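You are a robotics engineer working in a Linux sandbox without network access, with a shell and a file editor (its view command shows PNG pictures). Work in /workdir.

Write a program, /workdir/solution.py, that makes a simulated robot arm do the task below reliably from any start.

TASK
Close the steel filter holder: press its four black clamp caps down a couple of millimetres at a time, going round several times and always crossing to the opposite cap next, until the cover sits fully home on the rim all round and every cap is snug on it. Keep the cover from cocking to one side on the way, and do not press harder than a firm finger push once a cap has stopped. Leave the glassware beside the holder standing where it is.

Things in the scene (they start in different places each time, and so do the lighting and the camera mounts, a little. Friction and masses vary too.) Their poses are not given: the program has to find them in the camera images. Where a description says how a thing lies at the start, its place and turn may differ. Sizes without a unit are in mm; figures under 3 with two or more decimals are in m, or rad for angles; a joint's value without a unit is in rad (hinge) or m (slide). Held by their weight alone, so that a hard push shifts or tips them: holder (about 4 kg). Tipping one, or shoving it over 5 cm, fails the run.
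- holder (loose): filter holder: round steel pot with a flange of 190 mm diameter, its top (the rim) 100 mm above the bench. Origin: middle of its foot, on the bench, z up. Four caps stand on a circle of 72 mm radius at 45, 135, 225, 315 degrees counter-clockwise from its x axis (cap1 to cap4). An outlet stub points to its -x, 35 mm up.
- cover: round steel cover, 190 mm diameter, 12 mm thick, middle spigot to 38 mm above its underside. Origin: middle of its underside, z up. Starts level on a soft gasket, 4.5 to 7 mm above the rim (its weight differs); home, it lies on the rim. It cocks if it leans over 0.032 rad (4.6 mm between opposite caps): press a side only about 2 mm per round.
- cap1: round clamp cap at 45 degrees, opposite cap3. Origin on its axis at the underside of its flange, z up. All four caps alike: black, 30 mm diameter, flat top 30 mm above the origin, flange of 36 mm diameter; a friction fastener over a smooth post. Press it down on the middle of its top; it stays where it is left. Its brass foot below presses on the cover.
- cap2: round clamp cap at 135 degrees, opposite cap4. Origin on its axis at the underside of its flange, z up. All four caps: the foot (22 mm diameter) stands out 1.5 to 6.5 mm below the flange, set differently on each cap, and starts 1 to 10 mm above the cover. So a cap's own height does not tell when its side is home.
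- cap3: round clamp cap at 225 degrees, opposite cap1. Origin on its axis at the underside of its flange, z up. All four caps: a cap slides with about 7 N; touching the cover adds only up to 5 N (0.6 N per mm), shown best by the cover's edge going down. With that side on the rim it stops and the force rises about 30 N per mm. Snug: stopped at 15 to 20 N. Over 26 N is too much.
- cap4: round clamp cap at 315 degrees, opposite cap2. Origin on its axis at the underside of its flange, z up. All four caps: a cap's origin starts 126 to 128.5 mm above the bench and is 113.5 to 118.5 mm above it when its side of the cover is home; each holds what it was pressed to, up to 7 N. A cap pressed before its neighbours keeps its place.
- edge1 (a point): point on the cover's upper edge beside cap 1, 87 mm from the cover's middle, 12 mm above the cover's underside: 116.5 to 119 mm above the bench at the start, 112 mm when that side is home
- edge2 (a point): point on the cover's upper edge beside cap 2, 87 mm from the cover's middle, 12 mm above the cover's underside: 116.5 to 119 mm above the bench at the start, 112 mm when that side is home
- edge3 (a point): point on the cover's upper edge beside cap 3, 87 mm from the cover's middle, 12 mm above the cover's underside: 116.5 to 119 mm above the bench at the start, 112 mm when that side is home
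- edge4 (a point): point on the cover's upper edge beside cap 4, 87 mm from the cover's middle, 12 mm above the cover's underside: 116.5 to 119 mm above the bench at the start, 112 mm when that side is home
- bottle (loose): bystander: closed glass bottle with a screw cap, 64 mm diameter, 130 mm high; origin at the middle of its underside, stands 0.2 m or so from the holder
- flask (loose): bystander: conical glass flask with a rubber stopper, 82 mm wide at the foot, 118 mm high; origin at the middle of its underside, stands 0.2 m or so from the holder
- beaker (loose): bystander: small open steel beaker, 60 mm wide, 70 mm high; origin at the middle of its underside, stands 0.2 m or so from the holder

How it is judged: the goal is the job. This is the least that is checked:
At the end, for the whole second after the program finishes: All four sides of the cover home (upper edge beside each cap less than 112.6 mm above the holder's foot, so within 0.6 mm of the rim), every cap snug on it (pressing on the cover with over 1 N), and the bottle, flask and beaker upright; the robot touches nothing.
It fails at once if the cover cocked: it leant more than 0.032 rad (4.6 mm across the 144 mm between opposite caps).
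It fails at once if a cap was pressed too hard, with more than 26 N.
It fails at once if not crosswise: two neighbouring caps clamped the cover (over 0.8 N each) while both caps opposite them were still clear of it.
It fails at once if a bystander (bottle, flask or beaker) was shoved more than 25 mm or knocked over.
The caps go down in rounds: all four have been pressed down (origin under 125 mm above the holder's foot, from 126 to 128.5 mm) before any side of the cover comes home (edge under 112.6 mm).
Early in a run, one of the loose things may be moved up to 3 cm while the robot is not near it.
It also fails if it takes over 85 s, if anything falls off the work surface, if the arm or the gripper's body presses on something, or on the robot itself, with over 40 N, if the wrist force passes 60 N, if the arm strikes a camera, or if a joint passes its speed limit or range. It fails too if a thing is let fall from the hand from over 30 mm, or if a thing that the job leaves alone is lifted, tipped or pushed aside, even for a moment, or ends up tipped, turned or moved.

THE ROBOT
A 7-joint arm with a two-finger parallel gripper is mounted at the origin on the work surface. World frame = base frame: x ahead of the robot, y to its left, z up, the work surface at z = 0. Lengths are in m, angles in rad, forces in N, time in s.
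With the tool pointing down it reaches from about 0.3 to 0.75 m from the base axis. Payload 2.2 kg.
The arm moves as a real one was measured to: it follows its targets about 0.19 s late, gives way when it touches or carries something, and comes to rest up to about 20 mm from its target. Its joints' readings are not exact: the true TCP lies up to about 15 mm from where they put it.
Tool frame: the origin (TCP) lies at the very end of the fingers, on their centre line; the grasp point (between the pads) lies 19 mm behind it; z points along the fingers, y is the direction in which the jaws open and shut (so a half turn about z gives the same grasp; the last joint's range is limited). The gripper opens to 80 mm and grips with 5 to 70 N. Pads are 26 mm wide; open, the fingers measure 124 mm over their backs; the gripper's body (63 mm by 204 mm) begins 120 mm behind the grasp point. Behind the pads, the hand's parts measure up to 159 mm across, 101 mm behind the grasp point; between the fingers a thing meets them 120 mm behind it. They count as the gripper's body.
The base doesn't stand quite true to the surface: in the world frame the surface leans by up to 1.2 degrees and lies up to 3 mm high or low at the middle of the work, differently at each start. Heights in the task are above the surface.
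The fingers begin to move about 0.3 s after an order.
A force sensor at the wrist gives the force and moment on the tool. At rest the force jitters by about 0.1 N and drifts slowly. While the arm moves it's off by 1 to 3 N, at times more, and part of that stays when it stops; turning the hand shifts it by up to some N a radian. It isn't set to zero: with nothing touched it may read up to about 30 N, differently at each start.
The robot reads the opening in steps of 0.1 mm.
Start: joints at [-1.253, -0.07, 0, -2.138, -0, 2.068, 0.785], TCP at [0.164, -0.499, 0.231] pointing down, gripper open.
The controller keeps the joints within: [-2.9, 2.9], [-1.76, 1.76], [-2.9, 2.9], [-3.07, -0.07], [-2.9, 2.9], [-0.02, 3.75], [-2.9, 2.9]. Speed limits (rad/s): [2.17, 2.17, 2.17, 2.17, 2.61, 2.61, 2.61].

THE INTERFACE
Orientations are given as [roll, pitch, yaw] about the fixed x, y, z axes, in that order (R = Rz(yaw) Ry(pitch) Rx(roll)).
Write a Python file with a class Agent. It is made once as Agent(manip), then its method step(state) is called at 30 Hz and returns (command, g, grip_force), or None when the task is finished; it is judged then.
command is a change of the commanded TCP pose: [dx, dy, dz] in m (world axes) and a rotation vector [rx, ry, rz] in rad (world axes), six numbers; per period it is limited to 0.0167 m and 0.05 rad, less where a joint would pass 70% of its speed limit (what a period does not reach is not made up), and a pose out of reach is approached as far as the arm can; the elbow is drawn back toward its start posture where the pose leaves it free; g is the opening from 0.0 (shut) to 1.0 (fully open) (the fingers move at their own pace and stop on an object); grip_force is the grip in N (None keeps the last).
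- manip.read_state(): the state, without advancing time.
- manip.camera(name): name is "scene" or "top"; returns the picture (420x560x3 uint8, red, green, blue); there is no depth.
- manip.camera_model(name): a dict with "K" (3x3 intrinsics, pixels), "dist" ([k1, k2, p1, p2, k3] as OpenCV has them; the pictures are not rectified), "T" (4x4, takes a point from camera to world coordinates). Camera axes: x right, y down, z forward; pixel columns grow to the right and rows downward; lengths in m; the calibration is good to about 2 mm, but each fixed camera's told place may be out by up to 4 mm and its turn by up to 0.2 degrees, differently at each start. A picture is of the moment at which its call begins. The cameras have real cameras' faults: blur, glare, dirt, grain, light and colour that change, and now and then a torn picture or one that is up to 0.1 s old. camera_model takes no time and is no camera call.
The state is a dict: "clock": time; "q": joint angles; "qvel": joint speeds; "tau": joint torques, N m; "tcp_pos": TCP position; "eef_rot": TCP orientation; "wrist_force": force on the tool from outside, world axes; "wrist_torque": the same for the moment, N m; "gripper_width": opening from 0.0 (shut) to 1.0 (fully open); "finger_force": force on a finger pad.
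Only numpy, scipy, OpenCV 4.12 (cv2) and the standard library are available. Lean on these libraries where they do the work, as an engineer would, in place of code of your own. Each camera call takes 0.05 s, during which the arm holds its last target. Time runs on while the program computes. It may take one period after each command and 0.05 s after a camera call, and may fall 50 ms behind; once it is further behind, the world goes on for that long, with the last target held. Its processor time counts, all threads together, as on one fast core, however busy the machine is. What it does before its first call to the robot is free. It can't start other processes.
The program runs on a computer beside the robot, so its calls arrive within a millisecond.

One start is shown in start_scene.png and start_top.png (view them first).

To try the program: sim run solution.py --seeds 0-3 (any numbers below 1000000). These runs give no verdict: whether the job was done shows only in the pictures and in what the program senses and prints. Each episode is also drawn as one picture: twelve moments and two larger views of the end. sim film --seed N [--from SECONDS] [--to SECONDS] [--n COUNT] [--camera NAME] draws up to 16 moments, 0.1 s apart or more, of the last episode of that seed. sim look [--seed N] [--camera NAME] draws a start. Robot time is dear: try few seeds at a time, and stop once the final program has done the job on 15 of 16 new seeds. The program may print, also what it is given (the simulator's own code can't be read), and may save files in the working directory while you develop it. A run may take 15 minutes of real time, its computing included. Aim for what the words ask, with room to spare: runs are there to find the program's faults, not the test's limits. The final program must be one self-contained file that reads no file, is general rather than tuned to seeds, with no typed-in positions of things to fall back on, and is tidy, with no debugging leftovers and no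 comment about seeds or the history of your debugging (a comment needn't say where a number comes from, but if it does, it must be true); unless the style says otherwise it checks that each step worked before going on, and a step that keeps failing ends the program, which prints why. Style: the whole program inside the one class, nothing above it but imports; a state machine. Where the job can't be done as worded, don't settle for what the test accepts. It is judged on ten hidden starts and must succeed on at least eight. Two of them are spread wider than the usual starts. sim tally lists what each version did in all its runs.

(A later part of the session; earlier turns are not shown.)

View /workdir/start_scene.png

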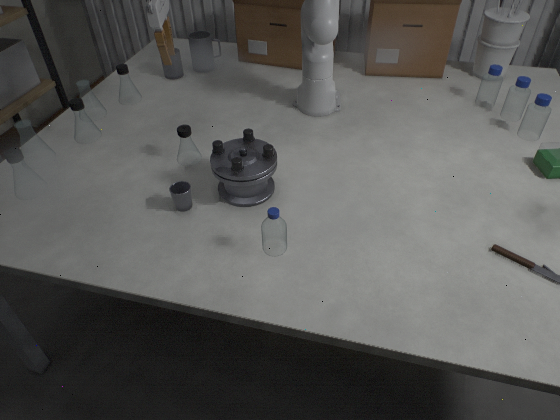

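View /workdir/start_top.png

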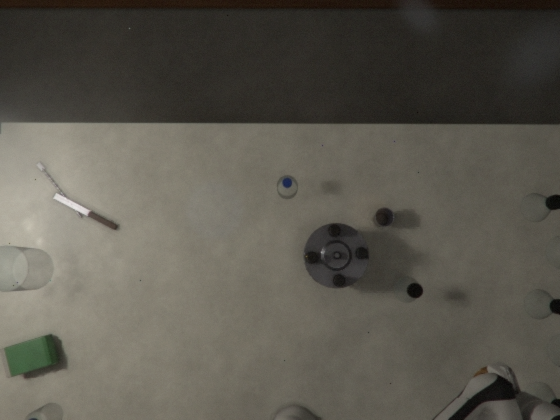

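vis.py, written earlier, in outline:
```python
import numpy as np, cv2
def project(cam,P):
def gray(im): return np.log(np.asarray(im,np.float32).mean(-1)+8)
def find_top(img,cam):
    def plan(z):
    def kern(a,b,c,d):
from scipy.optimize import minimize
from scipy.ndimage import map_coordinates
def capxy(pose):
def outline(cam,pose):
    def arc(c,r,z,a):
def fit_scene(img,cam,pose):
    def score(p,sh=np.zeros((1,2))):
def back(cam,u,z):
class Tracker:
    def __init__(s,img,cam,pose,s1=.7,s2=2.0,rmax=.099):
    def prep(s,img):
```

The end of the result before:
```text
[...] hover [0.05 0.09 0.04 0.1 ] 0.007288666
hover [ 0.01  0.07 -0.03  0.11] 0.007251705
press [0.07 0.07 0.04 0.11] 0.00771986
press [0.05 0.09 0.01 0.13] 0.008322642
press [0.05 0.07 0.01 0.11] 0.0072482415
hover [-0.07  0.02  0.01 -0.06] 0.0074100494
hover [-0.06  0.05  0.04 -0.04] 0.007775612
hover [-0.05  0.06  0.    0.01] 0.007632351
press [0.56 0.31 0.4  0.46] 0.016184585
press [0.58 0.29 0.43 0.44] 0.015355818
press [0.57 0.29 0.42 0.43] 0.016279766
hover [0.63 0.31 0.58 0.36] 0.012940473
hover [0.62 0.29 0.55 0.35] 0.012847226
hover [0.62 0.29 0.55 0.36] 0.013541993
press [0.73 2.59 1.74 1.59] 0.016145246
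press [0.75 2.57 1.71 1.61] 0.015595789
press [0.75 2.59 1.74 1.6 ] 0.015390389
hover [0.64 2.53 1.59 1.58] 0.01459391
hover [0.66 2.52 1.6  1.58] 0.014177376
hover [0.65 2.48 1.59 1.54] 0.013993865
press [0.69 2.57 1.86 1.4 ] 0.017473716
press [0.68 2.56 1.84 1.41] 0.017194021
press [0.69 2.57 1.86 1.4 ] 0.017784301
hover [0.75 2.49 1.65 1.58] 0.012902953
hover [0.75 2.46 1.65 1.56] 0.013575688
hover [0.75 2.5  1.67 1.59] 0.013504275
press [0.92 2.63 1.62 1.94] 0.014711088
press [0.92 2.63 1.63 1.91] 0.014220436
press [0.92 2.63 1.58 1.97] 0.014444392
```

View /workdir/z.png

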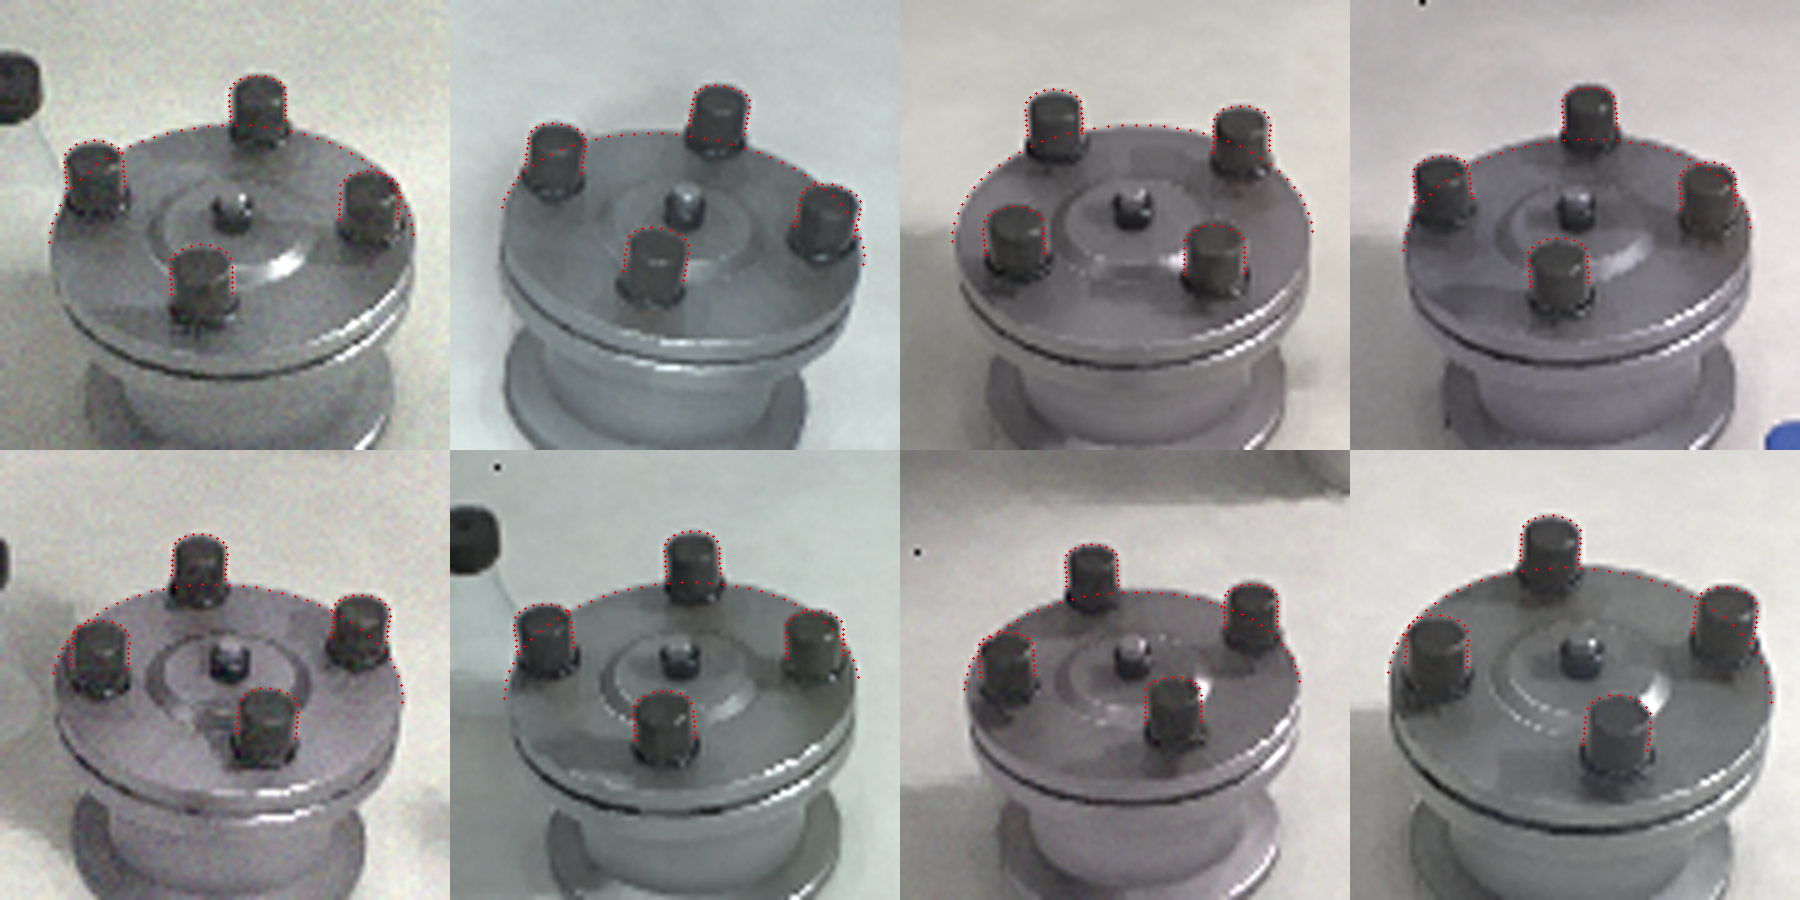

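```bash
cd /workdir; cp pbase.txt probe2.py; cat >> probe2.py <<'E'
class Agent(Base):
    name='p2'
    def run(s):
        s.b=b=find_top(s.snap('top',3),s.cams['top']); s.snap('scene',3,'start')
        c=np.array(b[1:3]); v=s.cams['scene']['T'][:2,3]-c; yaw=np.arctan2(v[1],v[0])
        yield from s.go([*c,.26],1.8,R.from_euler('xyz',[np.pi,0,yaw]))
        for dy in (0,-np.pi/2,np.pi/2):
            if dy: yield from s.go([*c,.26],abs(dy)*.6+(dy>0),R.from_euler('xyz',[np.pi,0,yaw+dy*.999]))
            yield from s.wait(.8)
            s.snap('scene',3,'mid')
E
sim run probe2.py --seeds 3-4
cat > t5.py <<'E'
from vis import *
import pickle,glob
rows=[]
for f in sorted(glob.glob('data/p2*.pkl')):
    d=pickle.load(open(f,'rb'));cam=d['cams']['scene'];P=[x for x in d['pics'] if x[0]=='scene'];o=[]
    for i in (3,6,9,3):
        im=np.mean([x[3] for x in P[i:i+3]],0);st=P[i][2];U=project(cam,st['tcp_pos']);u=U.astype(int);print(U,st['eef_rot'],st['gripper_width'])
        im=im[u[1]-50:u[1]+15,u[0]-25:u[0]+25]
        if len(o)==3: im=np.repeat(((im[...,0]-im[...,2])*3+100)[...,None],3,2)
        im=cv2.resize(np.clip(im*1.3,0,255).astype(np.uint8),None,fx=9,fy=9,interpolation=cv2.INTER_CUBIC)
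        cv2.circle(im,tuple(((U-u+[25.5,50.5])*9).astype(int)),3,(255,0,0),-1);o.append(im)
    rows.append(np.hstack(o))
cv2.imwrite('z.png',np.vstack(rows)[...,::-1])
E
python3 t5.py
```

View /workdir/z.png

```text
seed 3: ran (9.12 s)
  peaks (forces smoothed over 0.04 s; joint_speed as a share of its limit): {'wrist_N': 1.83, 'joint_speed': 0.58}
seed 4: ran (9.12 s)
  peaks (forces smoothed over 0.04 s; joint_speed as a share of its limit): {'wrist_N': 1.72, 'joint_speed': 0.58}
seed 3 drawn, picture: /workdir/pics/film_11_3.png
seed 4 drawn, picture: /workdir/pics/film_11_4.png
2 run
[240.05312816 128.64314631] [ 3.1401721  -0.02021658  0.33571042] 0.006111801242236025
[239.43563567 128.54118068] [-3.12947517 -0.01009134 -0.76965723] 0.006111801242236025
[239.61785639 128.31133962] [ 3.12842517e+00 -3.64633904e-04  1.53679654e+00] 0.006111801242236025
[240.05312816 128.64314631] [ 3.1401721  -0.02021658  0.33571042] 0.006111801242236025
[259.63796203 124.78522433] [ 3.13927576 -0.01869695  0.28570608] 0.006111801242236025
[258.08700331 124.72556402] [-3.1387739  -0.01624061 -0.81744791] 0.006111801242236025
[258.33237368 124.61104405] [3.12881821 0.00931671 1.48853977] 0.006111801242236025
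[259.63796203 124.78522433] [ 3.13927576 -0.01869695  0.28570608] 0.006111801242236025
```

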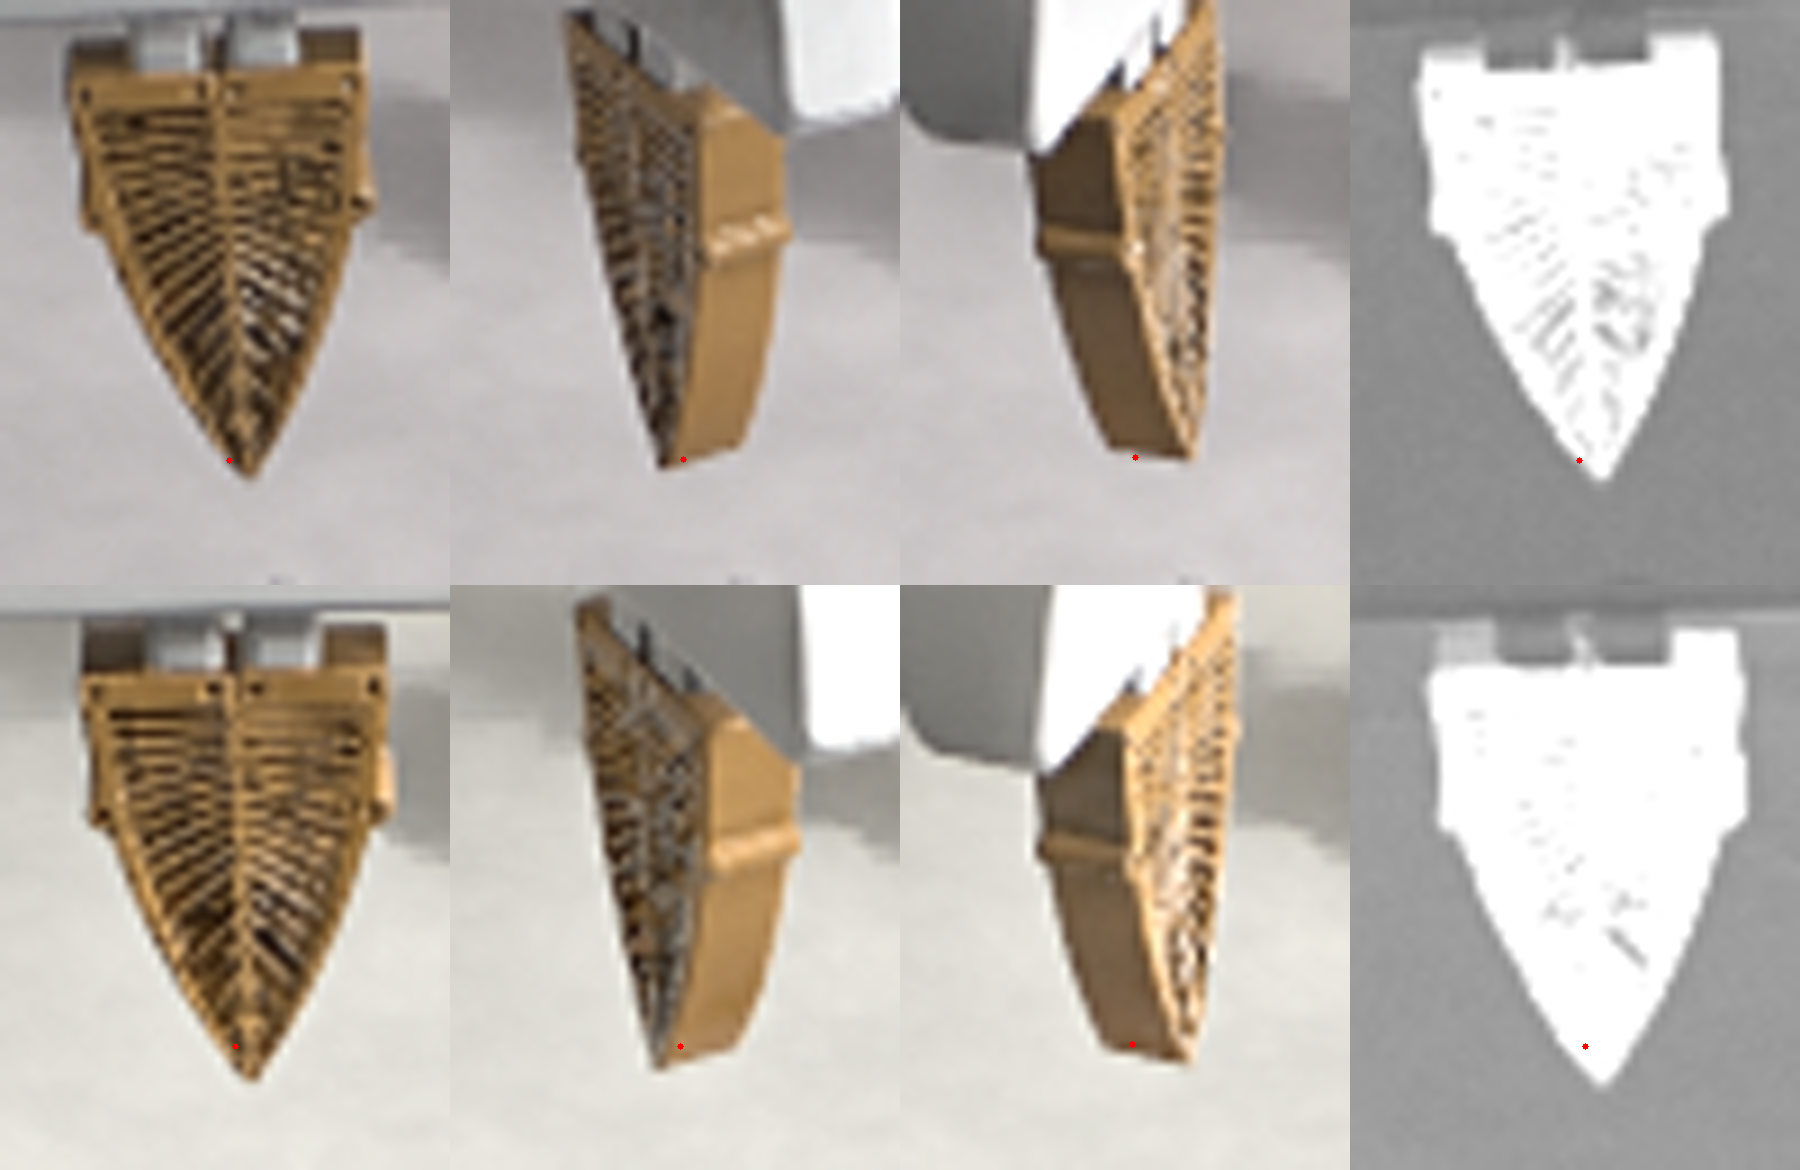

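```bash
cd /workdir; cat > t6.py <<'E'
from vis import *
import pickle,glob
from scipy.spatial.transform import Rotation as R
from scipy.optimize import least_squares
np.set_printoptions(precision=2,suppress=True,linewidth=170)
for f in sorted(glob.glob('data/p2*.pkl')):
    d=pickle.load(open(f,'rb'));cam=d['cams']['scene'];P=[x for x in d['pics'] if x[0]=='scene']
    im=np.mean([x[3] for x in P[3:6]],0).astype(np.float32);st=P[3][2];Rm=R.from_euler('xyz',st['eef_rot']).as_matrix()
    H,Y=np.mgrid[-30:61,-50:51]*1e-3
    pts=st['tcp_pos']+.013*Rm[:,0]+Y[...,None]*Rm[:,1]-H[...,None]*Rm[:,2]
    c=(im[...,0]-im[...,2])
    r=cv2.remap(c,project(cam,pts).astype(np.float32),None,cv2.INTER_CUBIC); bg=np.median(r[:15]);m=r>bg+.35*(np.percentile(r,95)-bg)
    print([(int(round(H[i,0]*1e3)),float(np.ptp(Y[i][m[i]])*500).__round__(1),round(float((Y[i][m[i]].max()+Y[i][m[i]].min())*500),1)) for i in range(0,91,3) if m[i].any()])
d=pickle.load(open(sorted(glob.glob('data/p1*.pkl'))[0],'rb')); L=d['log']
A=lambda k:np.array([l[k] for l in L]); t=A('clock');p=A('tcp_pos')[:,2]*1e3;c=A('cmd')[:,2]*1e3;f=A('wrist_force')[:,2];f=f-f[0];tag=A('tag')
m=np.isin(tag,['down','hold','up']); e=np.flatnonzero(np.diff(m.astype(int)))+1
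for a,b in list(zip(e[::2],e[1::2]))[:4]:
    T=np.arange(t[a],t[b-1],.004);F=np.interp(T,t,f)
    def sim(x):
        M,B,K,fc,tau,bias=x;C=np.interp(T-tau,t,c);z=p[a];v=0;o=[]
        for ci,fi in zip(C,F):
            v+=.004*(K*(ci+bias-z)-B*v+fi)/M*1e3; v=np.sign(v)*max(abs(v)-.004*fc/M*1e3,0); z+=v*.004;o.append(z)
        return np.interp(t[a:b],T,o)-p[a:b]
    r=least_squares(sim,[8,.1,.7,1.5,.08,0],x_scale=[1,.01,.1,.1,.01,.1]);print(r.x*[1,1e3,1,1,1e3,1],np.std(r.fun))
E
python3 t6.py
```

```text
[(3, 3.0, -6.0), (6, 4.0, -6.0), (9, 6.5, -5.5), (12, 9.0, -5.0), (15, 10.0, -5.0), (18, 11.5, -5.5), (21, 13.0, -5.0), (24, 15.0, -5.0), (27, 16.5, -4.5), (30, 18.0, -5.0), (33, 19.0, -5.0), (36, 20.0, -5.0), (39, 21.5, -4.5), (42, 23.0, -5.0), (45, 23.5, -4.5), (48, 25.5, -4.5), (51, 26.0, -5.0), (54, 27.0, -4.0), (57, 28.5, -4.5), (60, 29.5, -4.5)]
[(-3, 1.5, -4.5), (0, 3.5, -4.5), (3, 5.5, -4.5), (6, 7.0, -4.0), (9, 8.5, -3.5), (12, 10.5, -3.5), (15, 12.5, -4.5), (18, 13.5, -4.5), (21, 15.5, -4.5), (24, 17.0, -4.0), (27, 18.0, -4.0), (30, 18.5, -4.5), (33, 20.5, -4.5), (36, 21.5, -4.5), (39, 23.0, -4.0), (42, 24.0, -4.0), (45, 25.0, -4.0), (48, 26.5, -3.5), (51, 27.5, -3.5), (54, 28.5, -3.5), (57, 29.0, -4.0), (60, 30.0, -4.0)]
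[ 7.33 72.07  0.61  7.05  4.   -9.4 ] 0.31826729604495096
[  0.93 109.15   0.65   6.97  38.7   -8.17] 0.3207288905812341
[  0.14  69.46   0.62   8.49   9.17 -10.51] 0.3301195323731371
[  0.08  42.37   0.53   1.58 155.18  -2.23] 0.6411510249712726
scipy/optimize/_lsq/trf.py:527: RuntimeWarning: overflow encountered in dot
  cost_new = 0.5 * np.dot(f_new, f_new)
/workdir/t6.py:22: RuntimeWarning: overflow encountered in scalar multiply
  v+=.004*(K*(ci+bias-z)-B*v+fi)/M*1e3; v=np.sign(v)*max(abs(v)-.004*fc/M*1e3,0); z+=v*.004;o.append(z)
/workdir/t6.py:22: RuntimeWarning: invalid value encountered in scalar add
  v+=.004*(K*(ci+bias-z)-B*v+fi)/M*1e3; v=np.sign(v)*max(abs(v)-.004*fc/M*1e3,0); z+=v*.004;o.append(z)
```

```bash
cd /workdir; cat > solution.py <<'E'
import cv2
import numpy as np
from scipy.optimize import minimize
from scipy.spatial.transform import Rotation


class Agent:
    """Closes the filter holder by pressing its caps crosswise with the shut fingertips.

    States: find -> fly -> calibrate -> (choose -> travel -> land -> press -> lift)* -> leave.

    The caps are numbered in pressing order: 0 faces 1, and 2 faces 3. The first rounds take
    up the slack: a cap goes down one step per visit until the scene camera sees the cover
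    move under it, and then waits for the others. The later rounds take the four feet down
    one common step at a time until every cap has stopped, and is snug on a flat cover.
    Positions are as the joints read them unless they are said to be a camera's.
    """

    # Holder and fingers (m)
    CAP_CIRCLE = 0.072
    CAP_RADIUS = 0.015
    CAP_TOP = 0.157
    COVER_RADIUS = 0.095
    COVER_TOP = 0.117
    PAD_HALF_WIDTH = 0.013
    HOME_DEPTH = (0.0035, 0.0085)   # believable travel of the cover down to the rim
    MAX_CAP_TRAVEL = 0.017

    # Arm
    PERIOD = 1 / 30
    LAG = 0.19                      # s
    STIFFNESS = 600.0               # N per m of target pushed beyond the fingertip
    FINGER_STIFFNESS = 9000.0       # N per m of reading against a still cap
    MAX_MOVE = 0.016                # m per period
    MAX_TURN = 0.045                # rad per period

    # Motions (m, m/s, s)
    HOVER = 0.26
    CLEARANCE = 0.014
    LAND_SPEED = 0.028
    SLIDE_SPEED = 0.006
    SNUG_SPEED = 0.022
    STEP = 0.002
    STOP_TIME = 0.07                # a sliding cap runs on this long after the order to lift
    COVER_MOVED = 0.0003
    MAX_LEAN = 0.0038               # between opposite caps
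    TIME_LIMIT = 83.5

    # Forces (N)
    TOUCH_FORCE = 3.0
    SLIDE_FORCE = 7.0
    SNUG_FORCE = 16.0
    GASKET_RATE = 600.0             # N per m

    def __init__(self, manip):
        self.manip = manip
        self.top = manip.camera_model("top")
        self.scene = manip.camera_model("scene")
        self.state, self.since = self.find, 0.0
        self.target = self.sent = None
        self.failures = {}
        self.history = []                       # recent (time, height, upward force)

        self.cap = None                         # the cap being visited
        self.height = np.full(4, np.nan)        # fingertip height at which each cap slides on
        self.start_height = np.full(4, np.nan)
        self.foot = np.full(4, np.nan)          # depth of each foot below the cover's start
        self.cover = np.zeros(4)                # seen depth of the cover at each cap
        self.level = 0.0                        # depth the feet go to in this round
        self.stopped = np.zeros(4, bool)
        self.stops_in_a_row = 0
        self.aim = np.zeros((4, 2))             # sideways lead of the target at each cap
        self.lead = np.full(4, np.nan)          # downward lead of the target, less the force's
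        self.friction = np.full(4, self.SLIDE_FORCE)

    # ------------------------------------------------------------------ state machine

    def step(self, state):
        last = self.history[-1][0] if self.history else state["clock"] - self.PERIOD
        self.dt = min(state["clock"] - last, 3 * self.PERIOD)
        self.now = state["clock"]
        self.tip = np.array(state["tcp_pos"])
        self.hand = Rotation.from_euler("xyz", state["eef_rot"])
        self.history = self.history[-29:] + [(self.now, self.tip[2], state["wrist_force"][2])]
        if self.target is None:
            self.target, self.target_turn = self.tip.copy(), self.hand
            self.sent, self.sent_turn = self.tip.copy(), self.hand
        if self.now > self.TIME_LIMIT and self.state not in (self.leave, None):
            self.give_up("out of time")
        self.state()
        if self.state is None:
            return None
        move = self.limit(self.target - self.sent, self.MAX_MOVE)
        turn = self.limit((self.target_turn * self.sent_turn.inv()).as_rotvec(), self.MAX_TURN)
        self.sent = self.sent + move
        self.sent_turn = Rotation.from_rotvec(turn) * self.sent_turn
        return np.r_[move, turn], 0.0, 40.0

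    def enter(self, state):
        self.state, self.since = state, self.now
        self.origin = self.target.copy()

    def may_retry(self, why):
        """Count a failure; the third of one kind ends the program."""
        self.failures[why] = self.failures.get(why, 0) + 1
        if self.failures[why] >= 3:
            self.give_up(why)
        return self.failures[why] < 3

    def give_up(self, why):
        print(f"Stopped at {self.now:.1f} s: {why}")
        self.enter(self.leave)

    def find(self):
        """Find the holder roughly, from above."""
        self.pose = self.find_holder(self.picture("top", 2))
        if self.pose is None:
            self.may_retry("the top camera does not show the holder")
        else:
            self.start_flight()

    def start_flight(self):
        x, y = self.scene["T"][:2, 3] - self.pose[:2]
        facing_camera = Rotation.from_euler("xyz", [np.pi, 0, np.arctan2(y, x)])
        self.first_turn = self.target_turn
        self.turn = (facing_camera * self.first_turn.inv()).as_rotvec()
        self.goal = np.r_[self.pose[:2], self.HOVER]
        self.duration = max(np.linalg.norm(self.goal - self.target) / 0.29,
                            np.linalg.norm(self.turn) / 0.8, 0.6)
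        self.enter(self.fly)

    def fly(self):
        """Hover over the holder with the V of the shut fingers facing the scene camera."""
        part = self.ease((self.now - self.since) / self.duration)
        self.target = self.origin + part * (self.goal - self.origin)
        self.target_turn = Rotation.from_rotvec(part * self.turn) * self.first_turn
        if self.now - self.since > self.duration + 0.45:
            self.enter(self.calibrate)

    def calibrate(self):
        """Find holder and fingertip in one picture, so that the camera's errors cancel."""
        image = self.picture("scene", 5)
        pose = self.fit_holder(image, self.pose)
        offset = self.find_fingertip(image, (self.tip + self.manip.read_state()["tcp_pos"]) / 2)
        if pose is None:
            self.may_retry("the scene camera does not show the holder")
        elif offset is None:
            self.may_retry("the scene camera does not show the fingertips")
        else:
            self.pose, self.tip_offset = pose, offset
            self.learn_cover(image)
            self.place_caps()
            self.enter(self.choose)

    def place_caps(self):
        """The camera fixes the caps across its line of sight, the touches along it."""
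        middle = np.r_[self.pose[:2], self.CAP_TOP]
        sight = middle - self.scene["T"][:3, 3]
        self.top_height = self.CAP_TOP - self.tip_offset[2]
        shift = -self.tip_offset[:2]
        if not np.isnan(self.start_height).all():
            felt = np.nanmean(self.start_height) + self.SLIDE_FORCE / self.FINGER_STIFFNESS
            shift = shift + sight[:2] / sight[2] * (felt - self.top_height)
            self.top_height = felt
        self.places = self.cap_centres(self.pose) + shift

    def choose(self):
        """Pick the next cap in crosswise order, and how far it is to go."""
        clear = np.isnan(self.foot)
        cap = 0 if self.cap is None else (self.cap + 1) % 4
        if clear.any():
            while not clear[cap]:
                cap = (cap + 1) % 4
            for k in np.flatnonzero(clear):
                if self.foot[k ^ 1] > 0.0012:   # its opposite bears hard: it comes first
                    cap = k
            self.stroke = self.STEP
        else:
            if self.level == 0.0:
                cap = 0 if self.cap > 1 else 2
                self.first_of_round, self.level = cap, self.foot.mean()
            if cap == self.first_of_round:
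                self.level += self.STEP
            self.stroke = np.clip(self.level - self.foot[cap], 0.0005, 1.25 * self.STEP)
        self.cap = cap
        self.start_travel()

    def start_travel(self):
        k = self.cap
        known = not np.isnan(self.height[k])
        if known:
            arrive = self.height[k] + 0.004
        else:
            arrive = self.top_height + (0.014 if np.isnan(self.height).all() else 0.006)
        self.goal = np.r_[self.places[k] + self.aim[k], arrive]
        self.cruise = np.nanmax([*self.height, arrive - 0.006]) + self.CLEARANCE
        self.duration = 0.3 + 3.0 * np.linalg.norm((self.goal - self.target)[:2])
        if self.target[2] > self.cruise + 0.03:
            self.duration, self.cruise = 1.0, self.target[2]
        self.enter(self.travel)
        self.travel()

    def travel(self):
        """Cross over to the next cap, clear of the others and of the spigot."""
        part = (self.now - self.since + self.PERIOD) / self.duration
        self.target[:2] = (self.origin + self.ease(part) * (self.goal - self.origin))[:2]
        sink = self.ease((part - 0.5) / 0.5 if self.cruise < self.HOVER - 0.01 else part)
        self.target[2] = self.cruise + sink * (self.goal[2] - self.cruise)
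        if part >= 1:
            self.enter(self.land)

    def land(self):
        """Come down gently until the cap is felt."""
        k = self.cap
        self.target[2] -= self.LAND_SPEED * self.dt
        forces = [f for _, _, f in self.history[-12:]]
        self.zero = np.median(forces[:-2])
        expected = self.top_height if np.isnan(self.height[k]) else self.height[k]
        margin = 0.004 if not np.isnan(self.height[k]) else 0.02
        near = self.tip[2] < expected + margin
        if near and min(forces[-1], forces[-2] + 2) - self.zero > self.TOUCH_FORCE:
            self.touch_down(forces[-1] - self.zero)
        elif self.tip[2] < expected - margin or self.now - self.since > 4:
            if self.may_retry("a cap is not where it was seen"):
                self.start_travel()

    def touch_down(self, force):
        k = self.cap
        miss = self.places[k] - self.tip[:2]
        self.aim[k] += 0.7 * miss
        if np.isnan(self.height[k]):
            self.height[k] = self.tip[2] - max(self.friction[k] - force, 0) / self.FINGER_STIFFNESS
            self.start_height[k] = self.height[k]
            self.place_caps()
            self.lead[k] = self.tip[2] - self.target[2] - self.LAND_SPEED * self.LAG
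            first = np.isnan(self.height).sum() == 3
            if first:
                self.aim[:] = self.aim[k]
        if np.linalg.norm(self.places[k] - self.tip[:2]) > 0.008:
            if self.may_retry(f"the fingertips land off the middle of cap {k}"):
                self.start_travel()
            return
        bearing = 0.0 if np.isnan(self.foot[k]) else self.GASKET_RATE * self.foot[k]
        self.expected_force = self.friction[k] + bearing
        self.loaded = self.height[k] - self.lead[k] - self.expected_force / self.STIFFNESS
        self.cover_before = self.cover[k]
        self.lowest, self.peak = self.height[k], 0.0
        self.slide_samples = []
        self.enter(self.press)
        self.press()

    def press(self):
        """Slide the cap by its stroke, or until the cover moves (slack), or until it is snug."""
        k = self.cap
        force = self.history[-1][2] - self.zero
        (t0, z0, f0), (t1, z1, f1) = self.history[-3], self.history[-1]
        speed = (z0 - z1 - (f1 - f0) / self.FINGER_STIFFNESS) / (t1 - t0)
        gone = self.height[k] - self.tip[2] - max(force - self.expected_force, 0) / self.FINGER_STIFFNESS
        self.lowest, self.peak = min(self.lowest, self.tip[2]), max(self.peak, force)
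        sliding = speed > 0.002 and gone > 0.0002
        if sliding:
            self.slide_samples.append((force, self.tip[2] - self.target[2] - speed * self.LAG))
            self.expected_force = max(self.expected_force, min(force, 13.0))

        met = False
        if np.isnan(self.foot[k]) and self.target[2] < self.loaded + 0.001 and self.watch_cover():
            if gone < 0.0002:
                self.cover_before = self.cover[k]
            met = self.cover[k] - self.cover_before > self.COVER_MOVED
        self.snug = force > self.SNUG_FORCE
        if self.snug or met or gone + max(speed, 0) * self.STOP_TIME >= self.stroke:
            self.enter(self.lift)
            self.lift()
        elif self.now - self.since > 4:
            self.give_up("a cap neither slides nor stops")
        elif self.target[2] > self.loaded:
            self.target[2] = max(self.target[2] - self.LAND_SPEED * self.dt,
                                 self.loaded - self.SLIDE_SPEED * self.dt)
        elif self.stopped[k] or (not sliding and force > self.expected_force + 1.5):
            self.target[2] -= self.SNUG_SPEED * self.dt
        else:
            self.target[2] -= self.SLIDE_SPEED * self.dt

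    def lift(self):
        """Let go at once, then look at what the press has done."""
        self.target[2] = self.lowest + self.CLEARANCE
        self.lowest = min(self.lowest, self.tip[2])
        self.peak = max(self.peak, self.history[-1][2] - self.zero)
        if self.now - self.since < 0.13:
            return
        if self.watch_cover():
            self.review_press()
        else:
            self.may_retry("the cover cannot be seen")

    def review_press(self):
        k = self.cap
        self.failures.clear()
        flex = (self.peak - self.expected_force) / self.FINGER_STIFFNESS if self.snug else 0.0
        gone = self.height[k] - self.lowest - flex
        self.height[k] -= gone
        if self.slide_samples:
            force, lead = np.median(self.slide_samples, axis=0)
            self.lead[k] = lead - force / self.STIFFNESS
            if np.isnan(self.foot[k]):
                self.friction[k] = force
        if not np.isnan(self.foot[k]):
            self.foot[k] += gone
        elif self.cover[k] - self.cover_before > self.COVER_MOVED:
            self.foot[k] = self.cover[k]
        self.stopped[k] = self.snug
        self.stops_in_a_row = self.stops_in_a_row + 1 if self.snug else 0

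        lean = np.hypot(*(self.cover[::2] - self.cover[1::2]))
        if lean > self.MAX_LEAN:
            self.give_up(f"the cover leans by {lean * 1000:.1f} mm")
        elif self.snug and not self.foot[k] > self.HOME_DEPTH[0]:
            self.give_up("a cap has stopped before its side can be home")
        elif self.foot[k] > self.HOME_DEPTH[1] or self.start_height[k] - self.height[k] > self.MAX_CAP_TRAVEL:
            self.give_up("a cap has gone too far without stopping")
        elif self.stops_in_a_row >= 6 and k % 2 == 1:
            print(f"Closed at {self.now:.1f} s: all four caps stopped and snug")
            self.enter(self.leave)
        else:
            self.choose()

    def leave(self):
        """Rise clear of everything."""
        self.target[2] = max(self.origin[2], self.HOVER - 0.05)
        if self.now - self.since > 0.5:
            self.state = None

    @staticmethod
    def ease(part):
        return 0.5 - 0.5 * np.cos(np.pi * np.clip(part, 0, 1))

    @staticmethod
    def limit(vector, length):
        return vector * min(1.0, length / max(np.linalg.norm(vector), 1e-12))

    # ------------------------------------------------------------------ camera geometry

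    def picture(self, name, count):
        return np.median([self.manip.camera(name) for _ in range(count)], axis=0).astype(np.float32)

    @staticmethod
    def brightness(image):
        return np.log(np.asarray(image, np.float32).mean(axis=-1) + 8)

    @staticmethod
    def project(camera, points):
        points = np.asarray(points, float)
        local = (points.reshape(-1, 3) - camera["T"][:3, 3]) @ camera["T"][:3, :3]
        pixels, _ = cv2.projectPoints(local, np.zeros(3), np.zeros(3), camera["K"], camera["dist"])
        return pixels.reshape(*points.shape[:-1], 2)

    @staticmethod
    def unproject(camera, pixels, height):
        pixels = np.asarray(pixels, float)
        rays = cv2.undistortPoints(pixels.reshape(-1, 1, 2), camera["K"], camera["dist"])[:, 0]
        rays = np.c_[rays, np.ones(len(rays))] @ camera["T"][:3, :3].T
        eye = camera["T"][:3, 3]
        return (eye + rays * (height - eye[2]) / rays[:, 2:]).reshape(*pixels.shape[:-1], 3)

    @staticmethod
    def sample(image, pixels):
        return cv2.remap(image, pixels.astype(np.float32), None, cv2.INTER_CUBIC,
                         borderMode=cv2.BORDER_REPLICATE)

    def cap_centres(self, pose):
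        angles = pose[2] + np.array([0, 2, 1, 3]) * np.pi / 2
        return pose[:2] + self.CAP_CIRCLE * np.c_[np.cos(angles), np.sin(angles)]

    # ------------------------------------------------------------------ finding things

    def find_holder(self, image):
        """(x, y, turn) of a dark disc with four darker spots in the top picture, or None."""
        cell = 0.003
        x, y = np.mgrid[0.2:0.9:cell, -0.6:0.6:cell]
        grey = self.brightness(image)

        def dark_disc(height, inner, outer):
            corners = np.array([[0, 0], [0, -1], [-1, 0], [-1, -1]]) % x.shape
            seen = self.project(self.top, [[x[i, j], y[i, j], height] for i, j in corners])
            warp = cv2.getPerspectiveTransform(np.float32(seen), np.float32(corners[:, ::-1]))
            plan = cv2.warpPerspective(grey, warp, x.shape[::-1], borderMode=cv2.BORDER_REPLICATE)
            n = int(outer[1] / cell) + 1
            radius = np.hypot(*np.mgrid[-n:n + 1, -n:n + 1]) * cell
            inside, outside = ((radius >= a) & (radius < b) for a, b in (inner, outer))
            return cv2.filter2D(plan, -1, outside / outside.sum() - inside / inside.sum())

        disc = dark_disc(self.COVER_TOP, (0.086, 0.094), (0.097, 0.105))
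        spot = dark_disc(self.CAP_TOP - 0.007, (0, 0.014), (0.018, 0.025)).clip(0, 0.35)
        best, pose = 0.25, None
        for turn in np.radians(np.arange(0, 90, 3)):
            shifts = np.round(self.cap_centres(np.array([0, 0, turn])) / cell).astype(int)
            spots = sum(np.roll(spot, -shift, (0, 1)) for shift in shifts) / 4
            score = np.minimum(spots, disc) + 0.5 * (spots + disc)
            at = np.unravel_index(score.argmax(), score.shape)
            if score[at] > best:
                best, pose = score[at], np.array([x[at], y[at], turn])
        return pose

    def outline(self, pose):
        """Pixels and outward normals of the cover's far edge and the caps' silhouettes."""
        x, y = pose[:2] - self.scene["T"][:2, 3]
        away = np.arctan2(y, x)
        points, along = [], []

        def add(centre, radius, height, angles, upright=0):
            c, s = np.cos(away + angles), np.sin(away + angles)
            points.append(np.c_[centre[0] + radius * c, centre[1] + radius * s, height + 0 * c])
            along.append(np.tile([0, 0, upright], (len(c), 1)) if upright else np.c_[s, -c, 0 * c])

        add(pose[:2], self.COVER_RADIUS, self.COVER_TOP - 0.0005, np.linspace(-1.6, 1.6, 40))
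        for centre in self.cap_centres(pose):
            add(centre, self.CAP_RADIUS, self.CAP_TOP, np.linspace(-1.3, 1.3, 9))
            for side in (-1, 1):
                add(centre, self.CAP_RADIUS, self.CAP_TOP - np.linspace(0.002, 0.019, 6),
                    np.full(6, side * np.pi / 2), upright=side)
        points, along = np.vstack(points), np.vstack(along)
        pixels, ahead = self.project(self.scene, [points, points + 0.001 * along])
        normals = (ahead - pixels)[:, ::-1] * [1, -1]
        return pixels, normals / np.linalg.norm(normals, axis=1, keepdims=True)

    def fit_holder(self, image, rough):
        """The holder's pose as the scene camera sees it, sought around a rough one, or None."""
        grey = cv2.GaussianBlur(self.brightness(image), (0, 0), 0.7)
        slope = np.dstack(np.gradient(grey)[::-1])
        slope /= np.linalg.norm(slope, axis=2, keepdims=True) + 0.12

        def score(pose, shifts):
            pixels, normals = self.outline(pose)
            return (self.sample(slope, pixels + shifts[:, None]) * normals).sum(axis=2).mean(axis=1)

        shifts = np.mgrid[-20:21, -15:16].reshape(2, -1).T
        turns = np.radians(np.arange(-16, 17, 4))
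        scores = np.array([score(rough + [0, 0, turn], shifts) for turn in turns])
        i, j = np.unravel_index(scores.argmax(), scores.shape)
        middle = self.project(self.scene, [*rough[:2], self.CAP_TOP]) + shifts[j]
        start = np.r_[self.unproject(self.scene, middle, self.CAP_TOP)[:2], rough[2] + turns[i]]
        scale = np.array([0.002, 0.002, 0.02])
        fit = minimize(lambda v: -score(start + v * scale, np.zeros((1, 2)))[0], np.zeros(3),
                       method="Nelder-Mead",
                       options={"initial_simplex": np.eye(4, 3), "xatol": 0.05, "fatol": 1e-3})
        return start + fit.x * scale if -fit.fun > 0.38 else None

    def find_fingertip(self, image, tip):
        """Seen less read position of the fingertip, across the line of sight, or None."""
        front, side, down = self.hand.as_matrix().T
        apex = tip + self.PAD_HALF_WIDTH * front
        up, across = np.mgrid[-45:81, -65:66]
        plane = apex + 0.001 * (across[..., None] * side - up[..., None] * down)
        orange = self.sample(image[..., 0] - image[..., 2], self.project(self.scene, plane))
        low, high = np.percentile(orange, [30, 95])
        orange = np.clip((orange - low) / (0.7 * (high - low) + 1e-6), 0, 1).astype(np.float32)
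        h, w = np.mgrid[-12:46, -34:35]
        vee = np.float32((h >= 0) & (np.abs(w) <= 1.5 + 0.65 * h - 0.003 * h ** 2))
        match = cv2.matchTemplate(orange, cv2.GaussianBlur(vee, (0, 0), 1.5), cv2.TM_CCOEFF_NORMED)
        _, quality, _, (column, row) = cv2.minMaxLoc(match)
        if quality < 0.7:
            return None
        offset = plane[row + 12, column + 34] - apex
        sight = apex - self.scene["T"][:3, 3]
        return offset - sight * (offset @ sight) / (sight @ sight)

    # ------------------------------------------------------------------ watching the cover

    def detail(self, image):
        """Fine detail around the cover, which changes little with the light."""
        (u, v), (width, height) = self.corner, self.window
        grey = self.brightness(image[v:v + height, u:u + width])
        return cv2.GaussianBlur(grey, (0, 0), 0.7) - cv2.GaussianBlur(grey, (0, 0), 2.0)

    def blank(self, mask, points):
        pixels = np.round(self.project(self.scene, points) - self.corner).astype(np.int32)
        cv2.fillConvexPoly(mask, cv2.convexHull(pixels), 0)

    def learn_cover(self, image):
        """Keep the untouched cover's looks, and how each of its pixels moves as it sinks."""
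        self.window = np.array([130, 100])
        middle = self.project(self.scene, [*self.pose[:2], self.COVER_TOP]).astype(int)
        self.corner = np.clip(middle - self.window // 2, 0, image.shape[1::-1] - self.window)
        pixels = np.dstack(np.meshgrid(*map(np.arange, self.window)))
        points = self.unproject(self.scene, pixels + self.corner, self.COVER_TOP)
        spokes = points[..., :2] - self.pose[:2]
        mask = np.uint8(np.linalg.norm(spokes, axis=2) < self.COVER_RADIUS + 0.004)
        mask = cv2.dilate(mask, np.ones((3, 1), np.uint8))
        centres = self.cap_centres(self.pose)
        ring = 0.023 * np.exp(1j * np.linspace(0, 2 * np.pi, 16))
        for x, y in centres:
            self.blank(mask, [[x + r.real, y + r.imag, z] for r in ring
                              for z in (self.COVER_TOP - 0.007, self.CAP_TOP + 0.003)])
        self.mask = mask > 0
        points = points[self.mask]
        self.pixels = pixels[self.mask]
        self.flow = self.project(self.scene, points - [0, 0, 0.001]) - self.project(self.scene, points)
        axes = (centres[::2] - self.pose[:2]) / self.CAP_CIRCLE ** 2
        self.modes = np.c_[np.ones(len(points)), spokes[self.mask] @ axes.T]
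        looks = self.detail(image)
        self.looks = looks[self.mask]
        self.contrast = (np.dstack(np.gradient(looks)[::-1])[self.mask] * self.flow).sum(axis=1)
        self.sinking = np.zeros(3)              # mm: the middle, and the extra at caps 0 and 2

    def watch_cover(self):
        """Update the cover's depth at each cap from a new picture; False if that is no good."""
        seen = self.detail(self.manip.camera("scene"))
        free = np.ones(seen.shape, np.uint8)
        side = self.hand.as_matrix()[:, 1]
        self.blank(free, [self.tip + self.tip_offset + sign * width * side + [0, 0, up]
                          for width, up in ((0.015, -0.018), (0.04, 0.04), (0.06, 0.14))
                          for sign in (-1, 1)])
        free = free[self.mask] > 0
        jacobian = self.modes * self.contrast[:, None]
        sinking = self.sinking.copy()
        for _ in range(8):
            moved = self.pixels + self.flow * (self.modes @ sinking)[:, None]
            found = self.sample(seen, moved[None])[0]
            error = found - self.looks
            noise = 1.48 * np.median(np.abs(error[free])) + 1e-4
            weight = free / (1 + (error / (2.5 * np.hypot(noise, 0.3 * self.contrast))) ** 2)
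            sinking -= np.linalg.solve(jacobian.T @ (jacobian * weight[:, None]),
                                       jacobian.T @ (weight * error))
        self.likeness = np.corrcoef(found[free], self.looks[free])[0, 1]
        if self.likeness < 0.5:
            return False
        self.sinking = sinking
        self.cover = 0.001 * (sinking[0] + np.outer(sinking[1:], [1, -1]).ravel())
        return True
E
cat > dbg_tail.py <<'E'


import pickle, time
_A = Agent
class _M:
    def __init__(s,m): s.m=m; s.pics=[]
    def camera(s,n):
        st=s.m.read_state(); im=s.m.camera(n); a=s.a
        if hasattr(a,'corner') and n=='scene':
            u,v=a.corner; s.pics.append((n,st['clock'],st['tcp_pos'],im[v:v+100,u:u+130].copy(),a.cap,a.state.__name__))
        else: s.pics.append((n,st['clock'],st['tcp_pos'],im,None,'full'))
        return im
    def __getattr__(s,k): return getattr(s.m,k)
class Agent(_A):
    def __init__(s,m):
        w=_M(m); w.a=s; s.log=[]; s.rev=[]; s.seen=[]; super().__init__(w)
    def watch_cover(s):
        r=super().watch_cover(); s.seen.append((s.now,*s.cover,s.likeness,r)); return r
    def touch_down(s,f):
        s._miss=(s.tip[:2]-s.places[s.cap])*1e3; s._h=s.height[s.cap]; super().touch_down(f)
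    def review_press(s):
        k=s.cap;h=s.height[k];stroke=s.stroke;ef=s.expected_force;pk=s.peak;sn=s.snug;cb=s.cover_before
        super().review_press()
        np.set_printoptions(precision=1,suppress=True,linewidth=200,floatmode='fixed')
        s.rev.append(dict(t=s.now,k=k,gone=h-s.height[k],height=s.height.copy(),foot=s.foot.copy(),cover=s.cover.copy(),peak=pk,snug=sn,miss=s._miss,
          txt='%5.1f cap%d str %.1f gone %.2f F %4.1f pk %4.1f %s foot %s cov %s d%.2f miss %s lead %.1f lk %.2f'%(s.now,k,stroke*1e3,(h-s.height[k])*1e3,ef,pk,'S' if sn else ' ',s.foot*1e3,s.cover*1e3,(s.cover[k]-cb)*1e3,s._miss,s.lead[k]*1e3,s.likeness)))
    def step(s,st):
        r=super().step(st)
        s.log.append(dict(st,cmd=s.sent.copy(),tag=s.state.__name__ if s.state else '',cap=s.cap))
        if r is None:
            keep={k:v for k,v in s.__dict__.items() if isinstance(v,(np.ndarray,float,int,list,dict))}
            keep['pics']=s.manip.pics
            fn='/workdir/data/r_%d.pkl'%(time.time()*1e3); pickle.dump(keep,open(fn,'wb')); print(fn)
        return r
E
cat > t7.py <<'E'
from solution import *
import pickle,glob,time
np.set_printoptions(precision=3,suppress=True,linewidth=170)
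class M:
    def __init__(s,c): s.c=c
    def camera_model(s,n): return s.c[n]
for f in sorted(glob.glob('data/1*.pkl')):
    d=pickle.load(open(f,'rb'));a=Agent(M({c:d[c+'_m'] for c in('top','scene')}));t=time.time()
    p=a.find_holder(np.float32(np.median(d['top'][:2],0)));t1=time.time();q=a.fit_holder(np.float32(np.median(d['scene'],0)),p);print(p,q,t1-t,time.time()-t1)
for f in sorted(glob.glob('data/p2*.pkl')):
    d=pickle.load(open(f,'rb'));a=Agent(M(d['cams']));P=[x for x in d['pics'] if x[0]=='scene']
    a.hand=Rotation.from_euler('xyz',P[3][2]['eef_rot']);t=time.time()
    print(a.find_fingertip(np.float32(np.mean([x[3] for x in P[3:6]],0)),P[3][2]['tcp_pos'])*1e3,time.time()-t)
E
python3 t7.py
```

```text
[ 0.629 -0.03   0.   ] [ 0.616 -0.037  0.11 ] 0.05846047401428223 0.1373426914215088
[0.485 0.252 1.309] [0.497 0.249 1.415] 0.047547101974487305 0.10621356964111328
[ 0.59  -0.033  0.785] [ 0.601 -0.025  0.894] 0.04405403137207031 0.11491179466247559
[ 0.566 -0.063  0.105] [ 0.564 -0.065  0.199] 0.04316830635070801 0.11292195320129395
[0.521 0.048 0.367] [0.524 0.047 0.493] 0.05425620079040527 0.12642931938171387
[ 0.59  -0.084  0.052] [ 0.594 -0.078  0.217] 0.042839765548706055 0.10977721214294434
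[ 0.488 -0.069  0.471] [ 0.488 -0.065  0.612] 0.04062080383300781 0.11497378349304199
[0.608 0.117 0.314] [0.605 0.121 0.395] 0.04493546485900879 0.10855913162231445
[-1.709  4.698 -0.046] 0.009802579879760742
[ 0.578  4.378 -2.878] 0.007323026657104492
```

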